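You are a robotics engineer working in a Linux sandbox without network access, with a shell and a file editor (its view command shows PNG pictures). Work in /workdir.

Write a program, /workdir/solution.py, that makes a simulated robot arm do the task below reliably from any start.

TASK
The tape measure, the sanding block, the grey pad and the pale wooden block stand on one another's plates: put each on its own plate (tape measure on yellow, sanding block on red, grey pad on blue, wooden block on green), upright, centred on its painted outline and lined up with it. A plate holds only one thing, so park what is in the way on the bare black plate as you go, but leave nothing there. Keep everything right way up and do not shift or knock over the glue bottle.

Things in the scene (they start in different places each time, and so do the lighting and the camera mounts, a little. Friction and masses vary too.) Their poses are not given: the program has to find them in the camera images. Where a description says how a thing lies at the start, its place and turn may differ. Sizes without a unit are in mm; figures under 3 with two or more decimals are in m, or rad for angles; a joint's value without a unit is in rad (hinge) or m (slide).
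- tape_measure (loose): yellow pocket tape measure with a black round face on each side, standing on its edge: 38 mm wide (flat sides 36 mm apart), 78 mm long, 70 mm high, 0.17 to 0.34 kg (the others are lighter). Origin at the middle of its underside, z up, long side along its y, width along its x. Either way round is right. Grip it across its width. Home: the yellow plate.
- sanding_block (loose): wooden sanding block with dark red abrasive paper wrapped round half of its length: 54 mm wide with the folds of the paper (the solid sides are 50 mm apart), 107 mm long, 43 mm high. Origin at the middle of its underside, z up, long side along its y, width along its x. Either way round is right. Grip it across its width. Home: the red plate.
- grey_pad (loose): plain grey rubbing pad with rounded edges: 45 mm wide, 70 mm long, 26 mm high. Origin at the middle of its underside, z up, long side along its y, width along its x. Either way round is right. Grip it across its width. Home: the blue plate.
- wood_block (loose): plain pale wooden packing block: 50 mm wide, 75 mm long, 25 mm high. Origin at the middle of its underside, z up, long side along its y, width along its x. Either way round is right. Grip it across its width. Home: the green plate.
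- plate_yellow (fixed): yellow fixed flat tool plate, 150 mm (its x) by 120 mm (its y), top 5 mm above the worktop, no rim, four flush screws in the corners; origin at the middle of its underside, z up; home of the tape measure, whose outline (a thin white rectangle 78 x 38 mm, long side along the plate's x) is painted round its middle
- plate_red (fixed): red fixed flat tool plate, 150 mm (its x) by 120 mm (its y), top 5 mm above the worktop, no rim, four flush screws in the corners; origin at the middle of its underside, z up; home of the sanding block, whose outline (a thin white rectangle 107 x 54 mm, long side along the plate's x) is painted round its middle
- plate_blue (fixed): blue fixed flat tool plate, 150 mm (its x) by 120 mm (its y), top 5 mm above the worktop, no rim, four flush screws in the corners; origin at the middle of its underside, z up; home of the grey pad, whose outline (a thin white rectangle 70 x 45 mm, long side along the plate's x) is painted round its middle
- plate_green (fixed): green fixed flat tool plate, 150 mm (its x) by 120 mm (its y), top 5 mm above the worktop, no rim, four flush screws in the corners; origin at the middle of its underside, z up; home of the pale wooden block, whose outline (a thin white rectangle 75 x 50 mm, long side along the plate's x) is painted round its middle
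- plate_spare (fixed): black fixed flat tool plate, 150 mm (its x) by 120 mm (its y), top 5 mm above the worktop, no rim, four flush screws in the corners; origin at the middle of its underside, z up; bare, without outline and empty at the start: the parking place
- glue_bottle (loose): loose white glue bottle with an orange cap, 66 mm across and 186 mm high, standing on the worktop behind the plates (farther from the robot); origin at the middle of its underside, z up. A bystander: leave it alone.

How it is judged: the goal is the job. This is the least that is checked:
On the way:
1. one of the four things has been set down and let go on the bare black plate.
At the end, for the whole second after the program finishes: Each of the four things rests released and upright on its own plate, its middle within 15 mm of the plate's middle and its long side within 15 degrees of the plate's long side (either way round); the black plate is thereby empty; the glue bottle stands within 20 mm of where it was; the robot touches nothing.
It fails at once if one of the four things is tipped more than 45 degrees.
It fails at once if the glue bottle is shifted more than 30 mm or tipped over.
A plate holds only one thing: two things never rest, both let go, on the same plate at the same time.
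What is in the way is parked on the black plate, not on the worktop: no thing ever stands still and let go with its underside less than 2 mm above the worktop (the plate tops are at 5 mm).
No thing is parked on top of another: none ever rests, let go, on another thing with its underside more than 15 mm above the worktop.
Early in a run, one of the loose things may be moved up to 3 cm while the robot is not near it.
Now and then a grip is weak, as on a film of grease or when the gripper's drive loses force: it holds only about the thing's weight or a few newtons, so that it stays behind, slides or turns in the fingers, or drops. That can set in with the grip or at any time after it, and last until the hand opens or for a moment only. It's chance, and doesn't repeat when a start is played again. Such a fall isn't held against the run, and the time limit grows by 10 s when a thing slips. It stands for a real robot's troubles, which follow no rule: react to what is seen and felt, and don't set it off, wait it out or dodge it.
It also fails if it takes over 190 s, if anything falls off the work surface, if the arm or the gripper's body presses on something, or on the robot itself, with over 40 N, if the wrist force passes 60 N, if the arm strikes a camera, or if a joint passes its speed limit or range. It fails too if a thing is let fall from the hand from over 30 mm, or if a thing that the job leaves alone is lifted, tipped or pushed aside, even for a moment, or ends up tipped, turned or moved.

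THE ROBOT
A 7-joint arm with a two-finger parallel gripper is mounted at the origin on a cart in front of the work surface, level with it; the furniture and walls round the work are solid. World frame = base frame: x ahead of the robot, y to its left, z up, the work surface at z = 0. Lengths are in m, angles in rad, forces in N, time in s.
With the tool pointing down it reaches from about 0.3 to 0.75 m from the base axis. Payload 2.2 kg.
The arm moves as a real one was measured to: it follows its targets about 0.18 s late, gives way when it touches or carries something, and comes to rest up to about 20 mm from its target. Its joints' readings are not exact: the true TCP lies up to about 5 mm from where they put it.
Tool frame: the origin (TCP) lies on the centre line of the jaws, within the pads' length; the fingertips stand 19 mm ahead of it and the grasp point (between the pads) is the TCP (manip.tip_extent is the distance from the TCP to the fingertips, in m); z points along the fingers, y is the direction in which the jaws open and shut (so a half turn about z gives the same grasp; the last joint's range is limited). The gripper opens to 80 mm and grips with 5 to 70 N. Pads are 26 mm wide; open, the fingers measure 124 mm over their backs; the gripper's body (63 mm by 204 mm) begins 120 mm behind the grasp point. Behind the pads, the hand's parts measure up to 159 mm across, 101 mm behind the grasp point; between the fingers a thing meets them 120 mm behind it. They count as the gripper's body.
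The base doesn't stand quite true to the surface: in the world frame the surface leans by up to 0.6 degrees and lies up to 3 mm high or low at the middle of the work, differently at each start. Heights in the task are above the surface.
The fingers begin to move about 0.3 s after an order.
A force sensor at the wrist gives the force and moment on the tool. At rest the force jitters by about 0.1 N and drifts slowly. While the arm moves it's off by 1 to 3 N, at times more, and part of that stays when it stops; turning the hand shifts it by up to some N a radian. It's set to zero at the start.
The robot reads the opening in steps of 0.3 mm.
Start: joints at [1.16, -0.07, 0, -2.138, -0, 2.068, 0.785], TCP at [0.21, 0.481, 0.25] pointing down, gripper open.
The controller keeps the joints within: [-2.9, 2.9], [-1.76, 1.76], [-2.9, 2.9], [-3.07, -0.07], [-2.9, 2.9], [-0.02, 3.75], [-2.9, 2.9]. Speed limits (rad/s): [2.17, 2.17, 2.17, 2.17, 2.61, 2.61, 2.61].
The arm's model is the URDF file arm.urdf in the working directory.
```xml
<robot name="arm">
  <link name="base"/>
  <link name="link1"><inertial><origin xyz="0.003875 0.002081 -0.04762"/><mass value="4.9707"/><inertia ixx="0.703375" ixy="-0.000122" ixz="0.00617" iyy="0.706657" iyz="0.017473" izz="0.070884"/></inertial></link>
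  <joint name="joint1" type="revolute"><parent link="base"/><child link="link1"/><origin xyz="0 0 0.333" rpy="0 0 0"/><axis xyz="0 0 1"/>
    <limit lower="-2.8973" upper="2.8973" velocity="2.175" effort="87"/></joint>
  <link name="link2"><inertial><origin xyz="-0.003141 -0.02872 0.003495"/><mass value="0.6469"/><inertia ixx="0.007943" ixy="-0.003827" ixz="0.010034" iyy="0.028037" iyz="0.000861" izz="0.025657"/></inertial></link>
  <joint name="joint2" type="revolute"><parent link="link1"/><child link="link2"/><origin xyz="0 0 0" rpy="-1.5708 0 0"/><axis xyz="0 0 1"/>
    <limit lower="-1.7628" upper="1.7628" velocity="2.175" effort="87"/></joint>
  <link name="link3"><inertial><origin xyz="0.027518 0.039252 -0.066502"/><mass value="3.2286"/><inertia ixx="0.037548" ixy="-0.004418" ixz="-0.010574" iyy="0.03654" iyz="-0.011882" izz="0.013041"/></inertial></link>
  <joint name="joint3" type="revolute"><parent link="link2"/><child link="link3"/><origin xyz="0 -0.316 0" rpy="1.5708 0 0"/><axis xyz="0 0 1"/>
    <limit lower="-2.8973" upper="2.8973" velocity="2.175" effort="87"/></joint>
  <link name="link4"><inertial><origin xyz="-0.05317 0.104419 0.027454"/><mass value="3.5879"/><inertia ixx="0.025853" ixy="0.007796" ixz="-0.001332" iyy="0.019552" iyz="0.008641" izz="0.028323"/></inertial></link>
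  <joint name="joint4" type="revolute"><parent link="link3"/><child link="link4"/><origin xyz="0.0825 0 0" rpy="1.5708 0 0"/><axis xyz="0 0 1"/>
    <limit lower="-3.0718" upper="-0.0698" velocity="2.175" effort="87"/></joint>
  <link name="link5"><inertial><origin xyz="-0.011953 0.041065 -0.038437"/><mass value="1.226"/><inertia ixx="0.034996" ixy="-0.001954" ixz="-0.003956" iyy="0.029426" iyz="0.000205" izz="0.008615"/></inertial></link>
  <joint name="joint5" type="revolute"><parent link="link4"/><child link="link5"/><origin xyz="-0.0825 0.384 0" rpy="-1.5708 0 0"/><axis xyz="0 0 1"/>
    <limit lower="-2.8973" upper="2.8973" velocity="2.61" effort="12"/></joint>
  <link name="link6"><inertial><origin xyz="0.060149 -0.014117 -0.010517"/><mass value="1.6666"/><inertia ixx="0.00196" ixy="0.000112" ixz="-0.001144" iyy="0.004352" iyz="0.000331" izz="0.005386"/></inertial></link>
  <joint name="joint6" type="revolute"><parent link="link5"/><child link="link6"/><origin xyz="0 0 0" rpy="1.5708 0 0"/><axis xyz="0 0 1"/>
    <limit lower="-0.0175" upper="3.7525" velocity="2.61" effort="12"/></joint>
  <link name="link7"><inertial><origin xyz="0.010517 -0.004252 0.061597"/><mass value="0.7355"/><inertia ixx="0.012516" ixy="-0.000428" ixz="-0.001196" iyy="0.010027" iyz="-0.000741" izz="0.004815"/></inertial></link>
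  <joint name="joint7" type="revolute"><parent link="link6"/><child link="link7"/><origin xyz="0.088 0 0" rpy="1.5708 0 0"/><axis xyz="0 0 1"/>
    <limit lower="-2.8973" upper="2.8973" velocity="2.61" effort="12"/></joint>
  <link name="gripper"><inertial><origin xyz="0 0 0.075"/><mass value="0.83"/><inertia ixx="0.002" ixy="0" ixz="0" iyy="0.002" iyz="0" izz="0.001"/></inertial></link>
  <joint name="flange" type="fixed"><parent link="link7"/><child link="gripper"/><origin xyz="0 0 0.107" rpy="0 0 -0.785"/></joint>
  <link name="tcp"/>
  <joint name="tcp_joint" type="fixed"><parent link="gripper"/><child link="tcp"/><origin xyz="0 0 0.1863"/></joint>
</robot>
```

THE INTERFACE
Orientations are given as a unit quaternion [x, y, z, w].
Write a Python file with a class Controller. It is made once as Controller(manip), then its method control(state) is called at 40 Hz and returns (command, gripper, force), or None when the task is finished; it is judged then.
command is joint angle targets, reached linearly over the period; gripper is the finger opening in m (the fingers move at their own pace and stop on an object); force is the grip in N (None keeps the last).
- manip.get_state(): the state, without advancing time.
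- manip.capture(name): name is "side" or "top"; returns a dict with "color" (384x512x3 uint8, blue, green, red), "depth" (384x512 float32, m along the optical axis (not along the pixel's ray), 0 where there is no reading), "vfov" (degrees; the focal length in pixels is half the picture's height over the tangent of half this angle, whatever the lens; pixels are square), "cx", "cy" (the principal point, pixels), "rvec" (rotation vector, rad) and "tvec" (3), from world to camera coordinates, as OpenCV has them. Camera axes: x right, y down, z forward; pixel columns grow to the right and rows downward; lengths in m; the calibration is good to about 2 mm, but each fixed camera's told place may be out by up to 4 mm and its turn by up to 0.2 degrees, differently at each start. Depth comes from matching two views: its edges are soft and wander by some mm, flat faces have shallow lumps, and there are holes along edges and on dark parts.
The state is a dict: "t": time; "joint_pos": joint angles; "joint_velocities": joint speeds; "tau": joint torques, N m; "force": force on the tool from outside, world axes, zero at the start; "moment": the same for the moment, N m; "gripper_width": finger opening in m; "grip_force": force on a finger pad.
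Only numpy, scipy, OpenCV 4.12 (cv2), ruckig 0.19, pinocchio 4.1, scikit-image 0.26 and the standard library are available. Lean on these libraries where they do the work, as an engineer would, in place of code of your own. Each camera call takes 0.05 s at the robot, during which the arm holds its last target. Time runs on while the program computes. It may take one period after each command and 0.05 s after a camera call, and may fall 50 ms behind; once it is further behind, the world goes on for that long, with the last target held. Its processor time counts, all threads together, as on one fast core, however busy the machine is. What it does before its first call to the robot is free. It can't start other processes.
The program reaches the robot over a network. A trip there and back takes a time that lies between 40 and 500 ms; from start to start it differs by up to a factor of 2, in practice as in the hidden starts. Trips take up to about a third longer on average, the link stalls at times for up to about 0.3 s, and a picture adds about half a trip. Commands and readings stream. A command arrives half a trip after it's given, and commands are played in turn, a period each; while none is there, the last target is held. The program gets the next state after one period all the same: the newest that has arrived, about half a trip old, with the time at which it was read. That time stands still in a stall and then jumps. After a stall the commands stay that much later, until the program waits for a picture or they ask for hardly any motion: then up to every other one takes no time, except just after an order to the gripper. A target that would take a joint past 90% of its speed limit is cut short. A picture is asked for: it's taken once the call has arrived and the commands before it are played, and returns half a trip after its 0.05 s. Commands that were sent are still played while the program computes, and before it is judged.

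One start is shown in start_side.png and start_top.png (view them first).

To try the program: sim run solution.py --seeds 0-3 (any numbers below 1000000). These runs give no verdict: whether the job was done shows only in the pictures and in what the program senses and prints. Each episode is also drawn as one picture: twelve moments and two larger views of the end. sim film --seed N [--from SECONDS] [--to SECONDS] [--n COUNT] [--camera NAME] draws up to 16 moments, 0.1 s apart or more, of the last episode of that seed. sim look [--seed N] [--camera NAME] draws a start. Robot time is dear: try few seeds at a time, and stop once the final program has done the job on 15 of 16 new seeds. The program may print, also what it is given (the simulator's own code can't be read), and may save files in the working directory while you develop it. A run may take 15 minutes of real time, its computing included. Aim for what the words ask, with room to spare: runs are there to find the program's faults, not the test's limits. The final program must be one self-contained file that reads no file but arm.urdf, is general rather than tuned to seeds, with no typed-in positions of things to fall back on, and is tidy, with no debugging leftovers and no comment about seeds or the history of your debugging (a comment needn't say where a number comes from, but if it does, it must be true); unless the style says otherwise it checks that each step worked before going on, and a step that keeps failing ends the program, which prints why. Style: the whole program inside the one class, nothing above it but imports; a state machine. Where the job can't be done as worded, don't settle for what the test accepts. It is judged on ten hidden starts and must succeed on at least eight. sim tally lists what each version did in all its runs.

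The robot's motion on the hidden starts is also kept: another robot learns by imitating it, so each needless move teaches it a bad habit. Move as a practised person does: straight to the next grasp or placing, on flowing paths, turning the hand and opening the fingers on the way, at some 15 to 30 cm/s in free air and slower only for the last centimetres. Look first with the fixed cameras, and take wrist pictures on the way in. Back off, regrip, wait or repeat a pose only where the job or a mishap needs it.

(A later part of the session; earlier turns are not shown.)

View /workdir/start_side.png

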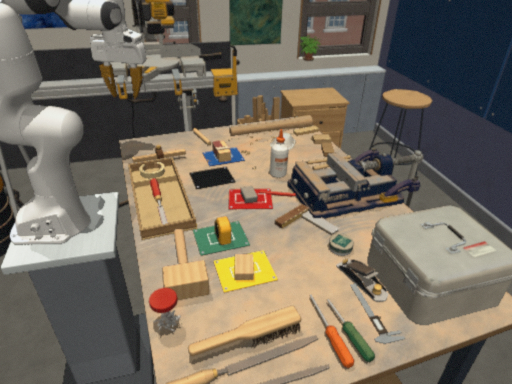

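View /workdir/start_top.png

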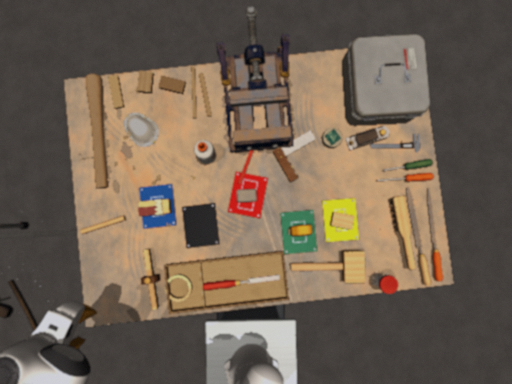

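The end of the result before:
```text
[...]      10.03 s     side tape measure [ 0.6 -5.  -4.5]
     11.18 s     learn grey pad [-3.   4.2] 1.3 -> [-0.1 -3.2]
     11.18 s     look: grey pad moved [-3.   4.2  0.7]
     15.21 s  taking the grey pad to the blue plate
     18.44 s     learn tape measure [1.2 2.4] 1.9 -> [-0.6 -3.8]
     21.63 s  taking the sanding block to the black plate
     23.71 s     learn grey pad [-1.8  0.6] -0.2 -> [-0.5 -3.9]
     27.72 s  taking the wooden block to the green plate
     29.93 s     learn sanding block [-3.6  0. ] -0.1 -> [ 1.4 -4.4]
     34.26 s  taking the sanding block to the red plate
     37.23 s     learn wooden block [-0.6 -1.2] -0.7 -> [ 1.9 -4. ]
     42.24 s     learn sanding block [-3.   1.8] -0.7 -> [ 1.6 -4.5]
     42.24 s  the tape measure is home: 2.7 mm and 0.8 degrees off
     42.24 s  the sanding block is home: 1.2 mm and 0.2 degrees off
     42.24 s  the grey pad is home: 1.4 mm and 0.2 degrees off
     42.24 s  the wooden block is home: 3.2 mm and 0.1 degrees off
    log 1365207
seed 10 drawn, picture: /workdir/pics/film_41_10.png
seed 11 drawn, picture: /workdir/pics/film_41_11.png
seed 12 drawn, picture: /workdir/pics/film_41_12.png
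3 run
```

```bash
cd /workdir; cat > rv2.py <<'E'
from rv import *
T=[]
for i in sys.argv[1:]:
  c,L,P=load(i);th=c.things['sanding block'];p0=th.pose.copy();row=[]
  for t,st,n,p in P:
    if n!='top' or len(row)>=6: continue
    v=c._view(n,p);d=c._locate_by_depth(v,th,p0,.045)
    if d is None or np.linalg.norm((d-p0)[:2])>.02: continue
    q=c._locate(v,th,p0);u=c._project(v,np.r_[p0[:2],.02][None])[0][0].astype(int)-[22,14]
    im=cv2.resize(v.color[u[1]:u[1]+28,u[0]:u[0]+44],None,fx=7,fy=7,interpolation=cv2.INTER_CUBIC)
    X=((c._project(v,c._placed(c._shape(th)[0]+[0,0,.005],q))[0]-u+.5)*7-.5).round().astype('i')
    if len(row)%2==0: cv2.polylines(im,[cv2.convexHull(X),X[[0,1,3,2]]],True,(255,0,255))
    cv2.putText(im,'%s d%s'%((q-p0)[:2]*1e3,(d-p0)[:2]*1e3),(2,15),0,.5,(255,255,255));row.append(im)
  T.append(np.hstack(row+[row[0]*0]*(6-len(row))))
cv2.imwrite('a.png',np.vstack(T))
E
python3 rv2.py 1364996 1365685 1365207 1036915 260785 263774
```

View /workdir/a.png

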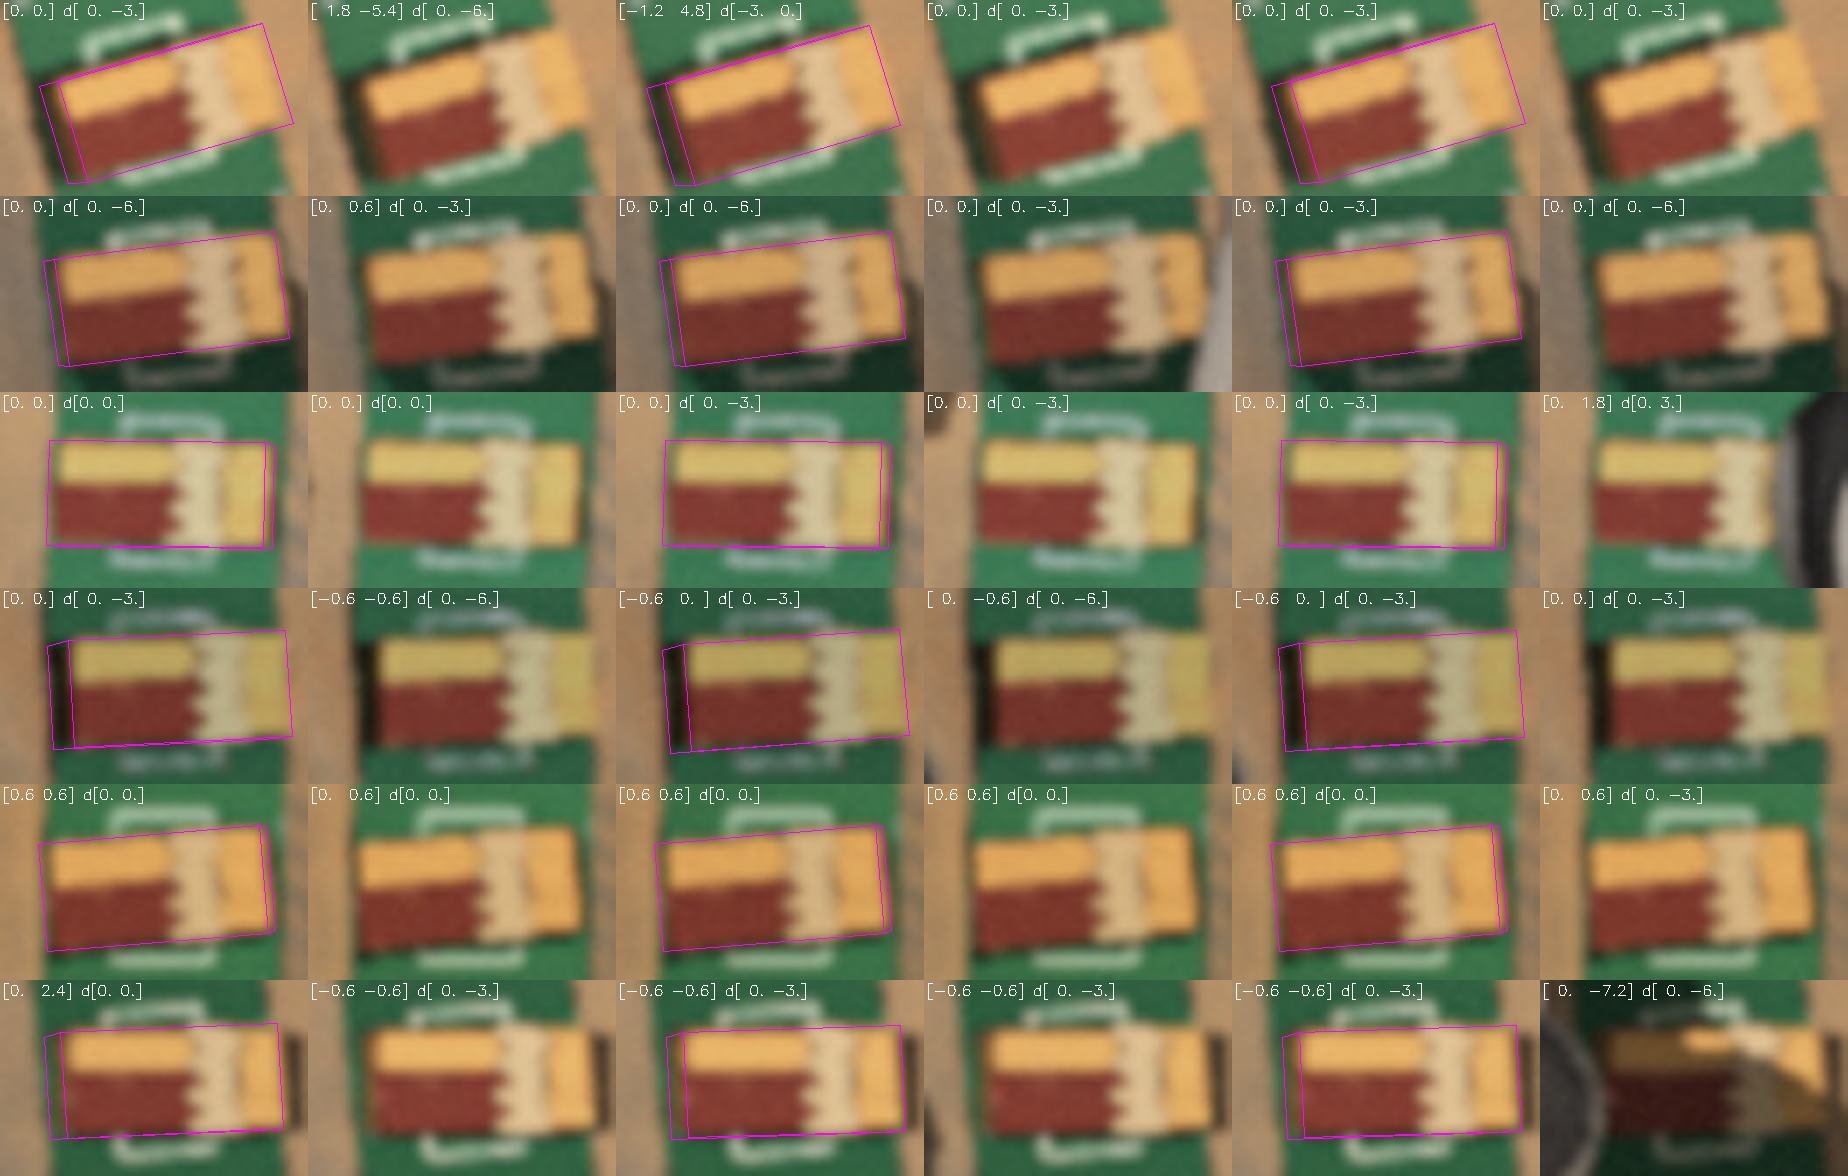

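```bash
cd /workdir; cat > e10.py <<'E'
from ed import *
s=open('solution.py').read()
a=s.index('    # jaw: opening');b=s.index('    PARKING =')
open('solution.py','w').write(s[:a]+'''    # size: length, width, height; body: length and width without hooks, bosses or paper folds;
    # jaw: width between the gripped faces; grip_z: height of the TCP above the underside.
    THINGS = {
        "tape measure": dict(size=(0.078, 0.038, 0.070), body=(0.073, 0.034), round_top=True,
                             jaw=0.036, grip_z=0.046, mass=0.25, home="yellow"),
        "sanding block": dict(size=(0.107, 0.054, 0.043), body=(0.103, 0.051), round_top=False,
                              jaw=0.050, grip_z=0.034, mass=0.12, home="red"),
        "grey pad": dict(size=(0.070, 0.045, 0.026), body=(0.070, 0.045), round_top=False,
                         jaw=0.045, grip_z=0.026, mass=0.06, home="blue"),
        "wooden block": dict(size=(0.075, 0.050, 0.025), body=(0.075, 0.050), round_top=False,
                             jaw=0.050, grip_z=0.026, mass=0.06, home="green"),
    }
'''+s[b:])
rep('''            thing.round_top = thing.name == "tape measure"
            thing.templates = self._templates(np.multiply(thing.size[:2], 0.88 if thing.round_top else 1))
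''','''            thing.templates = self._templates(np.multiply(thing.body, 0.95 if thing.round_top else 1))
''')
rep("        length, width, height = thing.size\n","        (length, width), height = thing.body, thing.size[2]\n")
rep("            length, width = length - 0.005, width - 0.004  # the hook and the round faces stick out\n","")
rep("self._blend(thing.pose, pose)","self._blend(thing, pose)")
sub_method('_blend','''
    def _blend(self, thing, seen):
        """A new sighting, averaged with what was known wherever the two agree."""
        known = thing.pose
        shift, turn = seen[:2] - known[:2], self._turn(seen[2] - known[2])
        shift *= 0.5 if np.linalg.norm(shift) < (0.004 if thing.seen_at == self.UNSEEN else 0.007) else 1
        turn *= 0.5 if abs(turn) < np.radians(10) else 1
        return np.r_[known[:2] + shift, self._turn(known[2] + turn)]
''')
rep("self.UNSEEN, None if job.weakened else job","self.UNSEEN, job")
rep("+ np.diag(noise) ** 2\n","+ np.diag(noise) ** 2\n        spread += np.eye(2) * 0.002**2 * job.weakened\n")
E
python3 e10.py; python3 rv2.py 1364996 1365685 1365207 1036915 260785 263774; python3 - <<'E'
from rv import *
import glob
for f in sorted(glob.glob('data/r*')):
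    c,L,P=load(f[6:-4]);b=c.bottle.copy();o=[]
    for t,st,n,p in P:
        if n=='top':
            x=c._find_bottle(c._view(n,p));o.append(-1 if x is None else round(1e3*np.linalg.norm(x-b)))
    print(f,o)
n=0
for f in sorted(glob.glob('data/[gh]*')):
    m=M();m.d=pickle.load(open(f,'rb'));c=Controller(m);n+=c._survey() is None
print(n)
E
cat solution.py
```

View /workdir/a.png

```text
data/r1036565.pkl [0, 0, 1, 1, 1, 0, 0, 1, 0, 1, 1, 0, 1, 1]
data/r1036698.pkl [0, 1, 1, 1, 1, 2, 0, 0, 0, 1, 1, 1, 0, 1]
data/r1036734.pkl [0, 2, 1, 2, 2, 1, 3, 2, 2, 2, 1, 4, 1, 2, 1]
data/r1036915.pkl [0, 0, 1, 1, 1, 0, 0, 0, 0, 0, 1, 0, 0, 1, 1]
data/r1233569.pkl [0, 1, 1, 1, 0, 1, 1, 1, 1, 1, 1, 1, 1, 1, 1]
data/r1364996.pkl [0, 1, 2, 2, 1, 1, 1, 2, 1, 2, 1, 1, 2, 0]
data/r1365207.pkl [0, 1, 1, 0, 1, 1, 0, 1, 0, 0, 1, 1, 1, 0]
data/r1365685.pkl [0, 1, 0, 0, 0, 1, 1, 1, 0, 0, 1, 1, 1, 0]
data/r260785.pkl [0, 0, 1, 1, 1, 1, 1, 2, 1, 1, 1, 1]
data/r260805.pkl [0, 1, 0, 1, 0, 0, 2, 2, 1, 1, 3, 1, 2, 0, 1, 3, 3, 1]
data/r263693.pkl [0, 0, 1, 0, 1, 0, 1, 1, 1, 1, 0, 1, 0, 0, 1, 1]
data/r263774.pkl [0, 2, 2, 1, 1, 1, 2, 1, 2, 1, 2, 1]
data/r9911702.pkl [0, 0, 1, 0, 1, 0, 1, 1, 1, 1, 1, 1, 1, 1]
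26
from collections import deque
from itertools import product
from types import SimpleNamespace

import cv2
import numpy as np
import pinocchio as pin
from ruckig import InputParameter, Ruckig, Trajectory
from scipy import fft


class Controller:
    """Puts four things on their own plates, parking on the black plate what is in the way.

    A state machine: each `_state_*` method runs once a period and returns the next state's
    name, or None to stay. One transfer is

        choose -> approach [-> peek -> approach] -> grip -> carry -> touch_down -> release

    A grip that weakens as the lift begins leads through `set_back` to `grip` again; any other
    mishap leads through `back_off`, `withdraw` and `inspect` to `choose`. When nothing is left
    to move, `withdraw` and `inspect` confirm the result.

    Things and plates have poses (x, y, angle of the long side) in the top camera's frame, with
    heights counted from the worktop. Hand poses are (x, y, z, yaw) in the frame of the joint
    readings, pointing down, the jaws closing across the yaw direction.
    """

    DT = 0.025

    # size: length, width, height; body: length and width without hooks, bosses or paper folds;
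    # jaw: width between the gripped faces; grip_z: height of the TCP above the underside.
    THINGS = {
        "tape measure": dict(size=(0.078, 0.038, 0.070), body=(0.073, 0.034), round_top=True,
                             jaw=0.036, grip_z=0.046, mass=0.25, home="yellow"),
        "sanding block": dict(size=(0.107, 0.054, 0.043), body=(0.103, 0.051), round_top=False,
                              jaw=0.050, grip_z=0.034, mass=0.12, home="red"),
        "grey pad": dict(size=(0.070, 0.045, 0.026), body=(0.070, 0.045), round_top=False,
                         jaw=0.045, grip_z=0.026, mass=0.06, home="blue"),
        "wooden block": dict(size=(0.075, 0.050, 0.025), body=(0.075, 0.050), round_top=False,
                             jaw=0.050, grip_z=0.026, mass=0.06, home="green"),
    }
    PARKING = "black"
    PLATE = (0.150, 0.120, 0.005)
    BOTTLE_PROFILE = ((0.033, 0.135), (0.016, 0.165), (0.008, 0.186))  # radius, height
    # Boxes of the hand: half thickness, half span along the jaws, underside above the TCP.
    HAND_BODY = ((0.032, 0.080, 0.101), (0.032, 0.102, 0.120))
    FINGERS = (0.013, 0.062)

    # Maps for matching rectangles: cell size, cells along a side, angles tried.
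    CELL, MAP, ANGLES = 0.003, 128, np.radians(np.arange(-90, 90, 6))

    OPEN = 0.080
    GRIP_FORCE = 40.0
    SIDE_MARGIN = 0.012
    TOP_MARGIN = 0.016
    ARCH = 0.010  # extra height that lets the corners of a path be rounded
    HOME_TOLERANCE = (0.009, np.radians(10))
    MAX_ATTEMPTS = 6
    UNSEEN = -1.0  # `seen_at` of a thing that has not been seen since it was handled
    EARLY = 12.0  # until this time a thing gets a last look on the way in

    # Limits: speed, acceleration, jerk.
    TRAVEL = (0.28, 0.8, 4.0)
    TURN = (1.5, 4.0, 20.0)
    RISE = (0.22, 0.9, 6.0)
    SINK = (0.18, 0.5, 2.5)
    CREEP_SPEED = 0.025
    CREEP_HEIGHT = 0.004
    CREEP_DEPTH = 0.020

    # The arm's servo: springs and dampers at the joints and at the flange, and joint friction.
    JOINT_STIFFNESS = np.array([40.0, 30, 50, 25, 35, 25, 10])
    JOINT_DAMPING = np.array([4.5, 6, 5, 5, 3, 2, 1])
    FLANGE_STIFFNESS = np.array([400.0, 400, 400, 15, 15, 15])
    FLANGE_DAMPING = np.array([37.0, 37, 37, 2, 2, 2])
    FRICTION = np.array([0.74, 1.05, 0.6, 0.86, 0.5, 0.70, 0.41])
    # What the URDF leaves out: rotor inertias, a mass at the hand, constant torques.
    ROTOR_INERTIA = np.array([0.15, 0.31, 0.15, 0.115, 0.04, 0.037, 0.043])
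    EXTRA_MASS = 0.3
    TORQUE_BIAS = np.array([0, -0.35, 0, -0.46, 0, -0.22, 0])
    # Feedback on the distance from the path (1/s): an integral trim, and a nudge for sticking joints.
    TRIM_GAIN, UNSTICK_GAIN = 0.9, 10.0
    ERROR_BOUND = np.repeat([0.005, 0.015], 3)

    def __init__(self, manip):
        self.manip = manip
        self.tip = manip.tip_extent
        self.model = pin.buildModelFromUrdf("arm.urdf")
        self.data = self.model.createData()
        self.tcp_frame = self.model.getFrameId("tcp")
        self.flange_frame = self.model.getFrameId("gripper")
        self.things = {
            name: SimpleNamespace(name=name, pose=None, seen_at=0.0, attempts=0, last_job=None, **spec)
            for name, spec in self.THINGS.items()
        }
        for thing in self.things.values():
            thing.templates = self._templates(np.multiply(thing.body, 0.95 if thing.round_top else 1))
        self.plate_templates = self._templates(self.PLATE)
        self.plates, self.paints = {}, {}
        self.cameras = {}
        self.surface = self.bottle = None
        self.clutter = np.zeros((0, 3))
        self.hand_offset = np.zeros(2)  # joint-reading frame minus top-camera frame
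        self.hand_offset_cov = np.eye(2) * 0.004**2

        self.now = -1.0
        self.hand = self.hand_rotation = self.width = self.grip_force = self.force = self.fresh = None
        self.forces = deque(maxlen=4)
        self.rest_force = np.zeros(3)
        self.goal = self.q = None
        self.velocity, self.dq = np.zeros(4), np.zeros(7)
        self.path, self.idle = deque(), 0.0
        self.history = deque(maxlen=18)
        self.error, self.trim = np.zeros(6), np.zeros(6)
        self.load = self.load_goal = 0.0
        self.opening = self.OPEN

        self.job = None
        self.state, self.ticks, self.since = "survey", 0, 0.0
        self.failed_looks = 0

    def control(self, state):
        self._sense(state)
        while True:
            following = getattr(self, "_state_" + self.state)()
            if following is None:
                break
            if following == "finished":
                return None
            self.state, self.ticks, self.since = following, 0, self.now
        self.ticks += 1
        return self._servo(), self.opening, self.GRIP_FORCE

    # ------------------------------------------------------------------ states

    def _state_survey(self):
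        missing = self._survey()
        if missing is None:
            return "choose"
        self.failed_looks += 1
        return self._give_up("cannot find " + missing) if self.failed_looks >= 3 else None

    def _state_choose(self):
        """Picks the next transfer and sets off for it."""
        places = {thing.name: thing.pose for thing in self.things.values()}
        _, transfer = self._best_order(places, self.goal[:2])
        if transfer is None:
            if all(self._is_home(thing, thing.pose) for thing in self.things.values()):
                return "withdraw"
            return self._give_up("no free plate for the things that are still out of place")
        thing = self.things[transfer[0]]
        if thing.attempts >= self.MAX_ATTEMPTS:
            return self._give_up(f"the {thing.name} is not in place after {thing.attempts} attempts")
        thing.attempts += 1
        self.failed_looks = 0
        self.job = SimpleNamespace(thing=thing, plate=transfer[1], peek=thing.seen_at < self.EARLY,
                                   headroom=0.0, failed=False, weakened=False)
        self._report(f"taking the {thing.name} to the {self.job.plate} plate")
        return "approach"

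    def _state_approach(self):
        """Goes to the grasp, or to just above it if the thing needs a last look."""
        job = self.job
        if self.ticks == 0:
            grasp = self._grasp(job)
            if grasp is None:
                return self._give_up(f"the {job.thing.name} cannot be gripped safely where it stands")
            if job.peek:
                grasp[2] += self._overlap(job.thing) + self.TOP_MARGIN + self.ARCH
            self.opening = self.OPEN
            self._travel(grasp)
            job.grasp = grasp
        miss = self.hand - job.grasp
        if miss[2] > self._overlap(job.thing) + 0.01:  # empty in free air: follow the sensor's drift
            self.rest_force[2] += 0.02 * self.force[2]
        sinking = np.linalg.norm(miss[:2]) < 0.01 and self.velocity[2] <= 0
        if np.linalg.norm(self.force) > 15 or (sinking and self.force[2] > 6):
            return self._mishap("the fingers met something on the way in")
        if job.peek:
            return None if self.path else "peek"
        # The fingers start late, so they are ordered shut in the last millimetres.
        centred = np.linalg.norm(miss[:2]) < (0.003 if self.idle < 0.4 else 0.006)
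        if centred and miss[2] < 0.008 and self.width > self.OPEN - 0.004:
            return "grip"
        if self.idle > 1.5:
            return self._mishap("the hand did not reach the grasp")
        return None

    def _state_peek(self):
        """Checks from the side that the thing has not been moved."""
        thing = self.job.thing
        pose = self._look_from_side(thing)
        if pose is not None:
            turn = self._turn(pose[2] - thing.pose[2])
            if abs(turn) < np.radians(12):
                pose[2] = thing.pose[2]
            if np.linalg.norm((pose - thing.pose)[:2] / (0.005, 0.010)) > 1 or pose[2] != thing.pose[2]:
                self._report(f"the {thing.name} has moved")
                thing.pose = pose
        self.job.peek = False
        return "approach"

    def _state_grip(self):
        """Closes the jaws, using the wait for pictures, and checks what they hold."""
        job, thing = self.job, self.job.thing
        if self.ticks == 0:
            self.opening, job.looked, job.firm = 0.0, False, 0
            return None
        if self.path:
            return None
        if not job.looked:
            job.looked = True
            self._look(skip=thing)
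            for other in self.things.values():
                if other is not thing and other.last_job is not None:
                    pose = self._look_from_side(other)
                    if pose is not None:
                        self._learn_offset(other, pose, (0.002, 0.004))
            return None
        holding = -0.008 < self.width - thing.jaw < 0.005 and self.grip_force > 0.6 * self.GRIP_FORCE
        job.firm = job.firm + self.fresh if holding else 0
        if job.firm >= 2:
            job.source, job.gripped, job.width = thing.pose, self.hand.copy(), self.width
            thing.last_job = None
            return "carry"
        if self.width < thing.jaw - 0.012 or self.now - self.since > 2.0:
            return self._mishap(f"no firm grip on the {thing.name}")
        return None

    def _state_carry(self):
        """Lifts the thing and takes it to just above its plate."""
        job = self.job
        if self.ticks == 0:
            job.place = self._placing(job)
            self.load_goal = job.thing.mass
            self._travel(job.place, job)
        if self._lost(job):
            return self._mishap(f"the {job.thing.name} slipped from the fingers", lost=True)
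        if self.grip_force < 0.5 * self.GRIP_FORCE:
            if not job.weakened:
                self._report(f"the grip on the {job.thing.name} has weakened")
            job.weakened = True
            if np.all(np.abs(self.goal - job.gripped) < (0.01, 0.01, 0.03, 0.1)):
                return "set_back"
        miss = self.hand - job.place
        over_plate = np.linalg.norm(miss[:2]) < 0.008 and self.velocity[2] < 0
        if over_plate and (miss[2] < self.CREEP_HEIGHT + 0.002 or self.force[2] > 6):
            return "touch_down"
        if not self.path:
            return "touch_down"
        if np.linalg.norm(self.force) > 15:
            return "lift_clear"
        return None

    def _state_set_back(self):
        """Lowers a barely lifted thing again and opens, to take a new grip."""
        job, thing = self.job, self.job.thing
        if self.ticks == 0:
            self.load_goal = 0.0
            self._brake()
            self._shift(np.r_[job.grasp[:2], job.gripped[2], job.grasp[3]])
        if self._lost(job):
            return self._mishap(f"the {thing.name} slipped from the fingers", lost=True)
        if self.hand[2] - job.gripped[2] < 0.005 and self.goal[2] - job.gripped[2] < 0.003:
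            self.opening = job.width + 0.014
        if self.width > job.width + 0.005 and not self.path:
            if thing.attempts >= self.MAX_ATTEMPTS:
                return self._give_up(f"the grip on the {thing.name} keeps failing")
            thing.attempts += 1
            return "grip"
        return self._mishap(f"the {thing.name} did not go back down") if self.now - self.since > 2.5 else None

    def _state_lift_clear(self):
        """After a bump with the thing in hand: rises before going on."""
        job = self.job
        if self.ticks == 0:
            job.headroom += 0.03
            if job.headroom > 0.1:
                return self._give_up(f"the way is blocked for the {job.thing.name}")
            self._report(f"the {job.thing.name} bumped into something")
            self._brake()
            self._shift(self.hand + [0, 0, 0.03, 0])
        return None if self.path else "carry"

    def _state_touch_down(self):
        """Creeps down until the plate bears the thing."""
        job = self.job
        if self._lost(job):
            return self._mishap(f"the {job.thing.name} slipped from the fingers", lost=True)
        borne = self.force[2] > 2.0 - 0.5 * 9.81 * job.thing.mass
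        if borne or (self.idle > 0.3 and self.hand[2] < job.place[2] + 0.003):
            return "release"
        return "lift_clear" if self.idle > 1.0 else None

    def _state_release(self):
        """Takes the pressure off, lets go, and uses the wait for a picture."""
        job, thing = self.job, self.job.thing
        if self.ticks == 0:
            self.opening = min(job.width + 0.022, self.OPEN)
            self.load_goal, job.looked = 0.0, False
            self._brake()
            self._shift(np.r_[job.place[:2], self.hand[2], job.place[3]])
            return None
        if self.path:
            return None
        if not job.looked:
            job.looked, job.released = True, self.hand.copy()
            thing.pose = np.r_[self._held_place(job, job.released), self._turn(job.released[3])]
< truncated lines 324-770 >
....mean(brightness.max(axis=1) > 1.25 * brightness.min(axis=1) + 10)

    def _find_plates(self, view):
        """The plates that are seen, by colour, in a picture rectified to their tops."""
        x, y = np.mgrid[0.15:0.9:self.CELL, -0.85:0.85:self.CELL]
        grid = np.dstack([x, y, np.full_like(x, self.PLATE[2])])
        pixels = self._project(view, grid.reshape(-1, 3))[0].reshape(*x.shape, 2)
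        hue, saturation, value = cv2.split(cv2.cvtColor(self._sample(view.color, pixels), cv2.COLOR_BGR2HSV))
        height = self._sample(view.points[..., 2].copy(), pixels, cv2.INTER_NEAREST)
        raised = height > 0.018
        flat = self._in_reach(grid) & ~raised & ~(height < -0.02)
        colours = {
            "yellow": (hue > 17) & (hue < 42) & (saturation > 160),
            "red": ((hue < 7) | (hue > 170)) & (saturation > 150),
            "blue": (hue > 95) & (hue < 125) & (saturation > 90),
            "green": (hue > 50) & (hue < 92) & (saturation > 55),
        }
        darkness = np.clip((0.6 - value / np.median(value[flat])) / 0.25, 0, 1)
        colours[self.PARKING] = darkness * ~(np.any(list(colours.values()), axis=0) & (value > 45))
        plates = {}
        span = int(self.PLATE[1] / self.CELL)
        for name, colour in colours.items():
            mask = (colour * flat).astype(np.float32)
            evidence = np.where(raised, np.float32(0), 2 * mask - 1)
            amount = cv2.blur(mask, (span, span))
            candidates = []
            for _ in range(3 if name == self.PARKING else 1):  # shadows compete with the black plate
                j, i = cv2.minMaxLoc(amount)[3]
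                cv2.circle(amount, (j, i), span, 0, -1)
                patch = cv2.getRectSubPix(evidence, (self.MAP, self.MAP), (j - 0.5, i - 0.5))
                pose, inside, around = self._match_rectangle(patch, self.plate_templates, 0.045)
                pose[:2] += grid[i, j, :2]
                bonus = self._screws_seen(view, pose) if name == self.PARKING else 0.0
                candidates.append((inside - around + bonus, pose))
            score, pose = max(candidates, key=lambda entry: entry[0])
            if score > 0.6:
                plates[name] = self._fit_plate(view, pose, (0.003, 0.003, 0.05))
        return plates

    def _paint(self, view, thing):
        """The direction in colour space from a thing's plate to the white outline on it."""
        plate = self.plates[thing.home]
        grid = np.array(list(product(np.linspace(-0.45, 0.45, 60), np.linspace(-0.3, 0.3, 30), (1.0,)))) * self.PLATE
        pixels = self._project(view, self._placed(grid, plate))[0][:, None]
        raised = cv2.dilate((view.points[..., 2] > 0.016).astype(np.uint8), np.ones((3, 3), np.uint8))
        colours = self._sample(view.color, pixels)[self._sample(raised, pixels, cv2.INTER_NEAREST) == 0].astype(float)
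        plain = np.median(colours, axis=0)
        direction = colours[np.argsort(colours.min(axis=1))[-25:]].mean(axis=0) - plain
        return direction / max(np.linalg.norm(direction), 1.0)

    @staticmethod
    def _shape(thing):
        """Corners of a thing's convex shape, and the ridges round a flat top."""
        (length, width), height = thing.body, thing.size[2]
        if thing.round_top:
            arc = np.linspace(0, np.pi, 9)
            bulge = [np.sign(a) * np.abs(a) ** 0.8 for a in (np.cos(arc), np.sin(arc))]
            profile, ridges = [(-0.5, 0), (0.5, 0), *zip(0.5 * bulge[0], 0.5 + 0.5 * bulge[1])], ()
        else:
            profile, ridges = [(-0.5, 1), (0.5, 1), (-0.5, 0), (0.5, 0)], ((0, 1), (2, 3), (0, 2), (1, 3))
        return np.array([(u * length, side * width, w * height) for u, w in profile for side in (-0.5, 0.5)]), ridges

    def _base(self, pose):
        """Height of what a thing at this pose stands on."""
        return self.PLATE[2] if self._plate_under(pose, 0.01) else 0.0

    def _locate_by_depth(self, view, thing, near, reach):
        """The rough pose of a thing upright within reach of a place; None if not clearly seen."""
        half, top = reach + 0.08, self.PLATE[2] + thing.size[2]
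        box = np.array(list(product((-half, half), (-half, half), (0, top)))) + [near[0], near[1], 0]
        pixels, _ = self._project(view, box)
        (u0, v0), (u1, v1) = np.maximum([pixels.min(axis=0), pixels.max(axis=0)], 0).astype(int)
        points = view.points[v0:v1 + 1, u0:u1 + 1].reshape(-1, 3)
        points = points[points[:, 2] < top + 0.012] + [*self.cameras[view.camera].depth_shift, 0]
        index = np.rint((points[:, :2] - near[:2]) / self.CELL).astype(int) + self.MAP // 2
        on_map = np.all((index >= 0) & (index < self.MAP), axis=1)
        points, index = points[on_map], index[on_map] @ [self.MAP, 1]

        vote = np.clip((points[:, 2] / top - 0.55) / 0.2, -1, 1)
        vote[np.isin(self._square(points), self._square(self.clutter))] = -1
        for other in self.things.values():
            if other is not thing and other.pose is not None:
                vote[self._outside(points, other.pose, other.size) < 0.004] = -1
        if np.sum(vote > 0) < 30:
            return None
        votes, density = (
            cv2.GaussianBlur(np.bincount(index, weights, self.MAP**2).reshape(self.MAP, -1).astype(np.float32),
                             (0, 0), 0.9)
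            for weights in (vote, None))
        from_above = view.camera == "top"
        pose, inside, around = self._match_rectangle(
            votes / (density + 0.03), thing.templates, reach, None if from_above else near[2])
        pose[:2] += near[:2]
        if inside < (0.55 if from_above else 0.35) or around > -0.1:
            return None
        heights = points[(vote > 0) & (self._outside(points, pose, thing.size) < 0), 2]
        return pose if abs(np.percentile(heights, 85) - top) < 0.011 else None

    def _locate(self, view, thing, near, reach=0.045):
        """As `_locate_by_depth`, then refined on the sharper colour edges."""
        pose = self._locate_by_depth(view, thing, near, reach)
        if pose is None:
            return None
        corners, ridges = self._shape(thing)
        doubt = (0.003, 0.003 if view.camera == "top" else 0.005, 0.08)
        on_outline = view.camera == "top" and self._plate_under(pose) == thing.home
        paint = self.paints[thing.home] if on_outline else None
        return self._fit_edges(view, corners + [0, 0, self._base(pose)], pose, doubt, ridges, paint)

    def _identify(self, view):
        """The plate that each thing starts on: told apart by height, the two low ones by colour."""
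        saturation = cv2.cvtColor(view.color, cv2.COLOR_BGR2HSV)[..., 1]
        raised = (view.points[..., 2] > 0.02) & (view.points[..., 2] < 0.09)
        points, saturation = view.points[raised], saturation[raised]
        found = []
        for name, plate in self.plates.items():
            over = self._outside(points, plate, self.PLATE) < -0.01
            if over.sum() > 60:
                found.append((np.percentile(points[over, 2], 75), np.median(saturation[over]), name))
        if len(found) != len(self.things):
            return {}
        found.sort(reverse=True)
        found[2:] = sorted(found[2:], key=lambda entry: entry[1])
        return dict(zip(("tape measure", "sanding block", "grey pad", "wooden block"), (f[2] for f in found)))

    def _find_bottle(self, view):
        """The place of the orange cap; None if it is hidden."""
        at_cap = (view.points[..., 2] > 0.135) & (view.points[..., 2] < 0.195)
        if not at_cap.any():
            return None
        hue, saturation, _ = cv2.cvtColor(view.color[at_cap][None], cv2.COLOR_BGR2HSV)[0].T
        points = view.points[at_cap][(hue < 14) & (saturation > 150), :2]
        points = points[self._in_reach(points)]
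        if self.bottle is not None:
            points = points[np.linalg.norm(points - self.bottle, axis=1) < 0.05]
        return np.median(points, axis=0).astype(float) if len(points) > 15 else None

    def _map_clutter(self, view):
        """Whatever else stands on the bench, as rows of (x, y, height), one per square centimetre."""
        robot = cv2.dilate((view.points[..., 2] > 0.21).astype(np.uint8), np.ones((7, 7), np.uint8))
        points = view.points[(view.points[..., 2] > 0.018) & self._in_reach(view.points) & (robot == 0)]
        points = points[np.linalg.norm(points[:, :2] - self.bottle, axis=1) > 0.05]
        for thing in self.things.values():
            points = points[self._outside(points, thing.pose, thing.size) > 0.015]
        points = points[np.argsort(-points[:, 2])]
        return points[np.unique(self._square(points), return_index=True)[1]].astype(float)

    def _survey(self):
        """Builds the model of the scene; returns what could not be found, if anything."""
        pictures = {camera: self.manip.capture(camera) for camera in ("side", "top")}
        planes = [self._level(*entry) for entry in pictures.items()]
        top = self._view("top", pictures["top"])
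        self.plates = self._find_plates(top)
        if len(self.plates) < len(self.things) + 1:
            return "all five plates"
        self.paints = {thing.home: self._paint(top, thing) for thing in self.things.values()}
        starts = self._identify(top)
        if not starts:
            return "a thing on each coloured plate"
        for thing in self.things.values():
            thing.pose = self._locate(top, thing, self.plates[starts[thing.name]])
            if thing.pose is None:
                return "the " + thing.name
        self.bottle = self._find_bottle(top)
        if self.bottle is None:
            return "the glue bottle"
        self.clutter = self._map_clutter(top)
        self._register_side(pictures["side"])
        # The cameras' height errors exceed the worktop's own offset, so only a part is believed.
        self.surface = np.mean(planes, axis=0)
        self.surface[2] -= 0.65 * self._worktop(np.mean(list(self.plates.values()), axis=0))
        return None

    def _register_side(self, picture):
        """Makes the side camera agree with the top one: its colour on the plates, its depth on the things."""
        side, view = self.cameras["side"], self._view("side", picture)
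        shifts = [plate - self._fit_plate(view, plate, (0.006, 0.006, 0.01)) for plate in self.plates.values()]
        side.mount = pin.SE3(np.eye(3), np.median(shifts, axis=0) * [1, 1, 0]) * side.mount
        view = self._view("side", picture)
        pairs = [(thing.pose, self._locate_by_depth(view, thing, thing.pose, 0.03)) for thing in self.things.values()]
        shifts = [(known - seen)[:2] for known, seen in pairs if seen is not None]
        if shifts:
            side.depth_shift = np.median(shifts, axis=0)

    def _look(self, skip=None):
        """Updates whatever the top camera can see just now; returns its view."""
        view = self._view("top", self.manip.capture("top"))
        for thing in self.things.values():
            if thing is not skip and thing.pose is not None:
                pose = self._locate(view, thing, thing.pose)
                if pose is not None:
                    self._learn_offset(thing, pose, np.full(2, 0.003 if thing.round_top else 0.0018))
                    thing.pose, thing.seen_at = self._blend(thing, pose), self.now
        bottle = self._find_bottle(view)
        if bottle is not None:
            self.bottle = bottle
        return view

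    def _blend(self, thing, seen):
        """A new sighting, averaged with what was known wherever the two agree."""
        known = thing.pose
        shift, turn = seen[:2] - known[:2], self._turn(seen[2] - known[2])
        shift *= 0.5 if np.linalg.norm(shift) < (0.004 if thing.seen_at == self.UNSEEN else 0.007) else 1
        turn *= 0.5 if abs(turn) < np.radians(10) else 1
        return np.r_[known[:2] + shift, self._turn(known[2] + turn)]

    def _hidden(self, view, thing):
        """Whether the robot covers part of the place where a thing is thought to be."""
        grid = np.array(list(product((-0.5, 0, 0.5), (-0.5, 0, 0.5), (1,)))) * thing.size
        pixels, depths = self._project(view, self._placed(grid, thing.pose))
        return np.any(self._sample(view.depth, pixels[:, None], cv2.INTER_NEAREST)[:, 0] < depths - 0.08)

    def _look_from_side(self, thing):
        return self._locate(self._view("side", self.manip.capture("side")), thing, thing.pose)

    def _learn_offset(self, thing, pose, noise):
        """Kalman update of the hand's offset from where a thing that it has put down is seen."""
        job, thing.last_job = thing.last_job, None
        if job is None:
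            return
        sensitivity = np.outer(self._direction(job.released), self._direction(job.gripped)) - np.eye(2)
        surprise = pose[:2] - self._held_place(job, job.released)
        spread = sensitivity @ self.hand_offset_cov @ sensitivity.T + np.diag(noise) ** 2
        spread += np.eye(2) * 0.002**2 * job.weakened
        if surprise @ np.linalg.solve(spread, surprise) < 14:  # a greater miss is a slip, not an offset
            gain = self.hand_offset_cov @ sensitivity.T @ np.linalg.inv(spread)
            self.hand_offset = self.hand_offset + gain @ surprise
            self.hand_offset_cov = self.hand_offset_cov - gain @ sensitivity @ self.hand_offset_cov
        self.hand_offset_cov = self.hand_offset_cov + np.eye(2) * 0.001**2

    # ------------------------------------------------------------------ geometry

    def _worktop(self, place):
        return self.surface[:2] @ place[:2] + self.surface[2]

    @staticmethod
    def _turn(angle):
        """An angle reduced to within a quarter turn, either way round being the same."""
        return (angle + np.pi / 2) % np.pi - np.pi / 2

    @staticmethod
    def _outside(points, pose, size):
        """How far points lie outside a rectangle (negative within)."""
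        x, y = points[..., 0] - pose[0], points[..., 1] - pose[1]
        c, s = np.cos(pose[2]), np.sin(pose[2])
        return np.maximum(np.abs(c * x + s * y) - size[0] / 2, np.abs(c * y - s * x) - size[1] / 2)

    @staticmethod
    def _direction(hand):
        return np.array([np.cos(hand[3]), np.sin(hand[3])])

    @staticmethod
    def _square(points):
        """A number for the square centimetre that each point lies over."""
        return np.rint(points[:, :2] / 0.01).astype(int) @ [1000, 1]

    def _held_place(self, job, hand):
        """Where the held thing's middle is: centred between the jaws, and as gripped along them."""
        along = (job.source[:2] + self.hand_offset - job.gripped[:2]) @ self._direction(job.gripped)
        return hand[:2] - self.hand_offset + along * self._direction(hand)

    def _plate_under(self, pose, margin=0.0):
        name = min(self.plates, key=lambda n: self._outside(pose, self.plates[n], self.PLATE))
        return name if self._outside(pose, self.plates[name], self.PLATE) < margin else None
```

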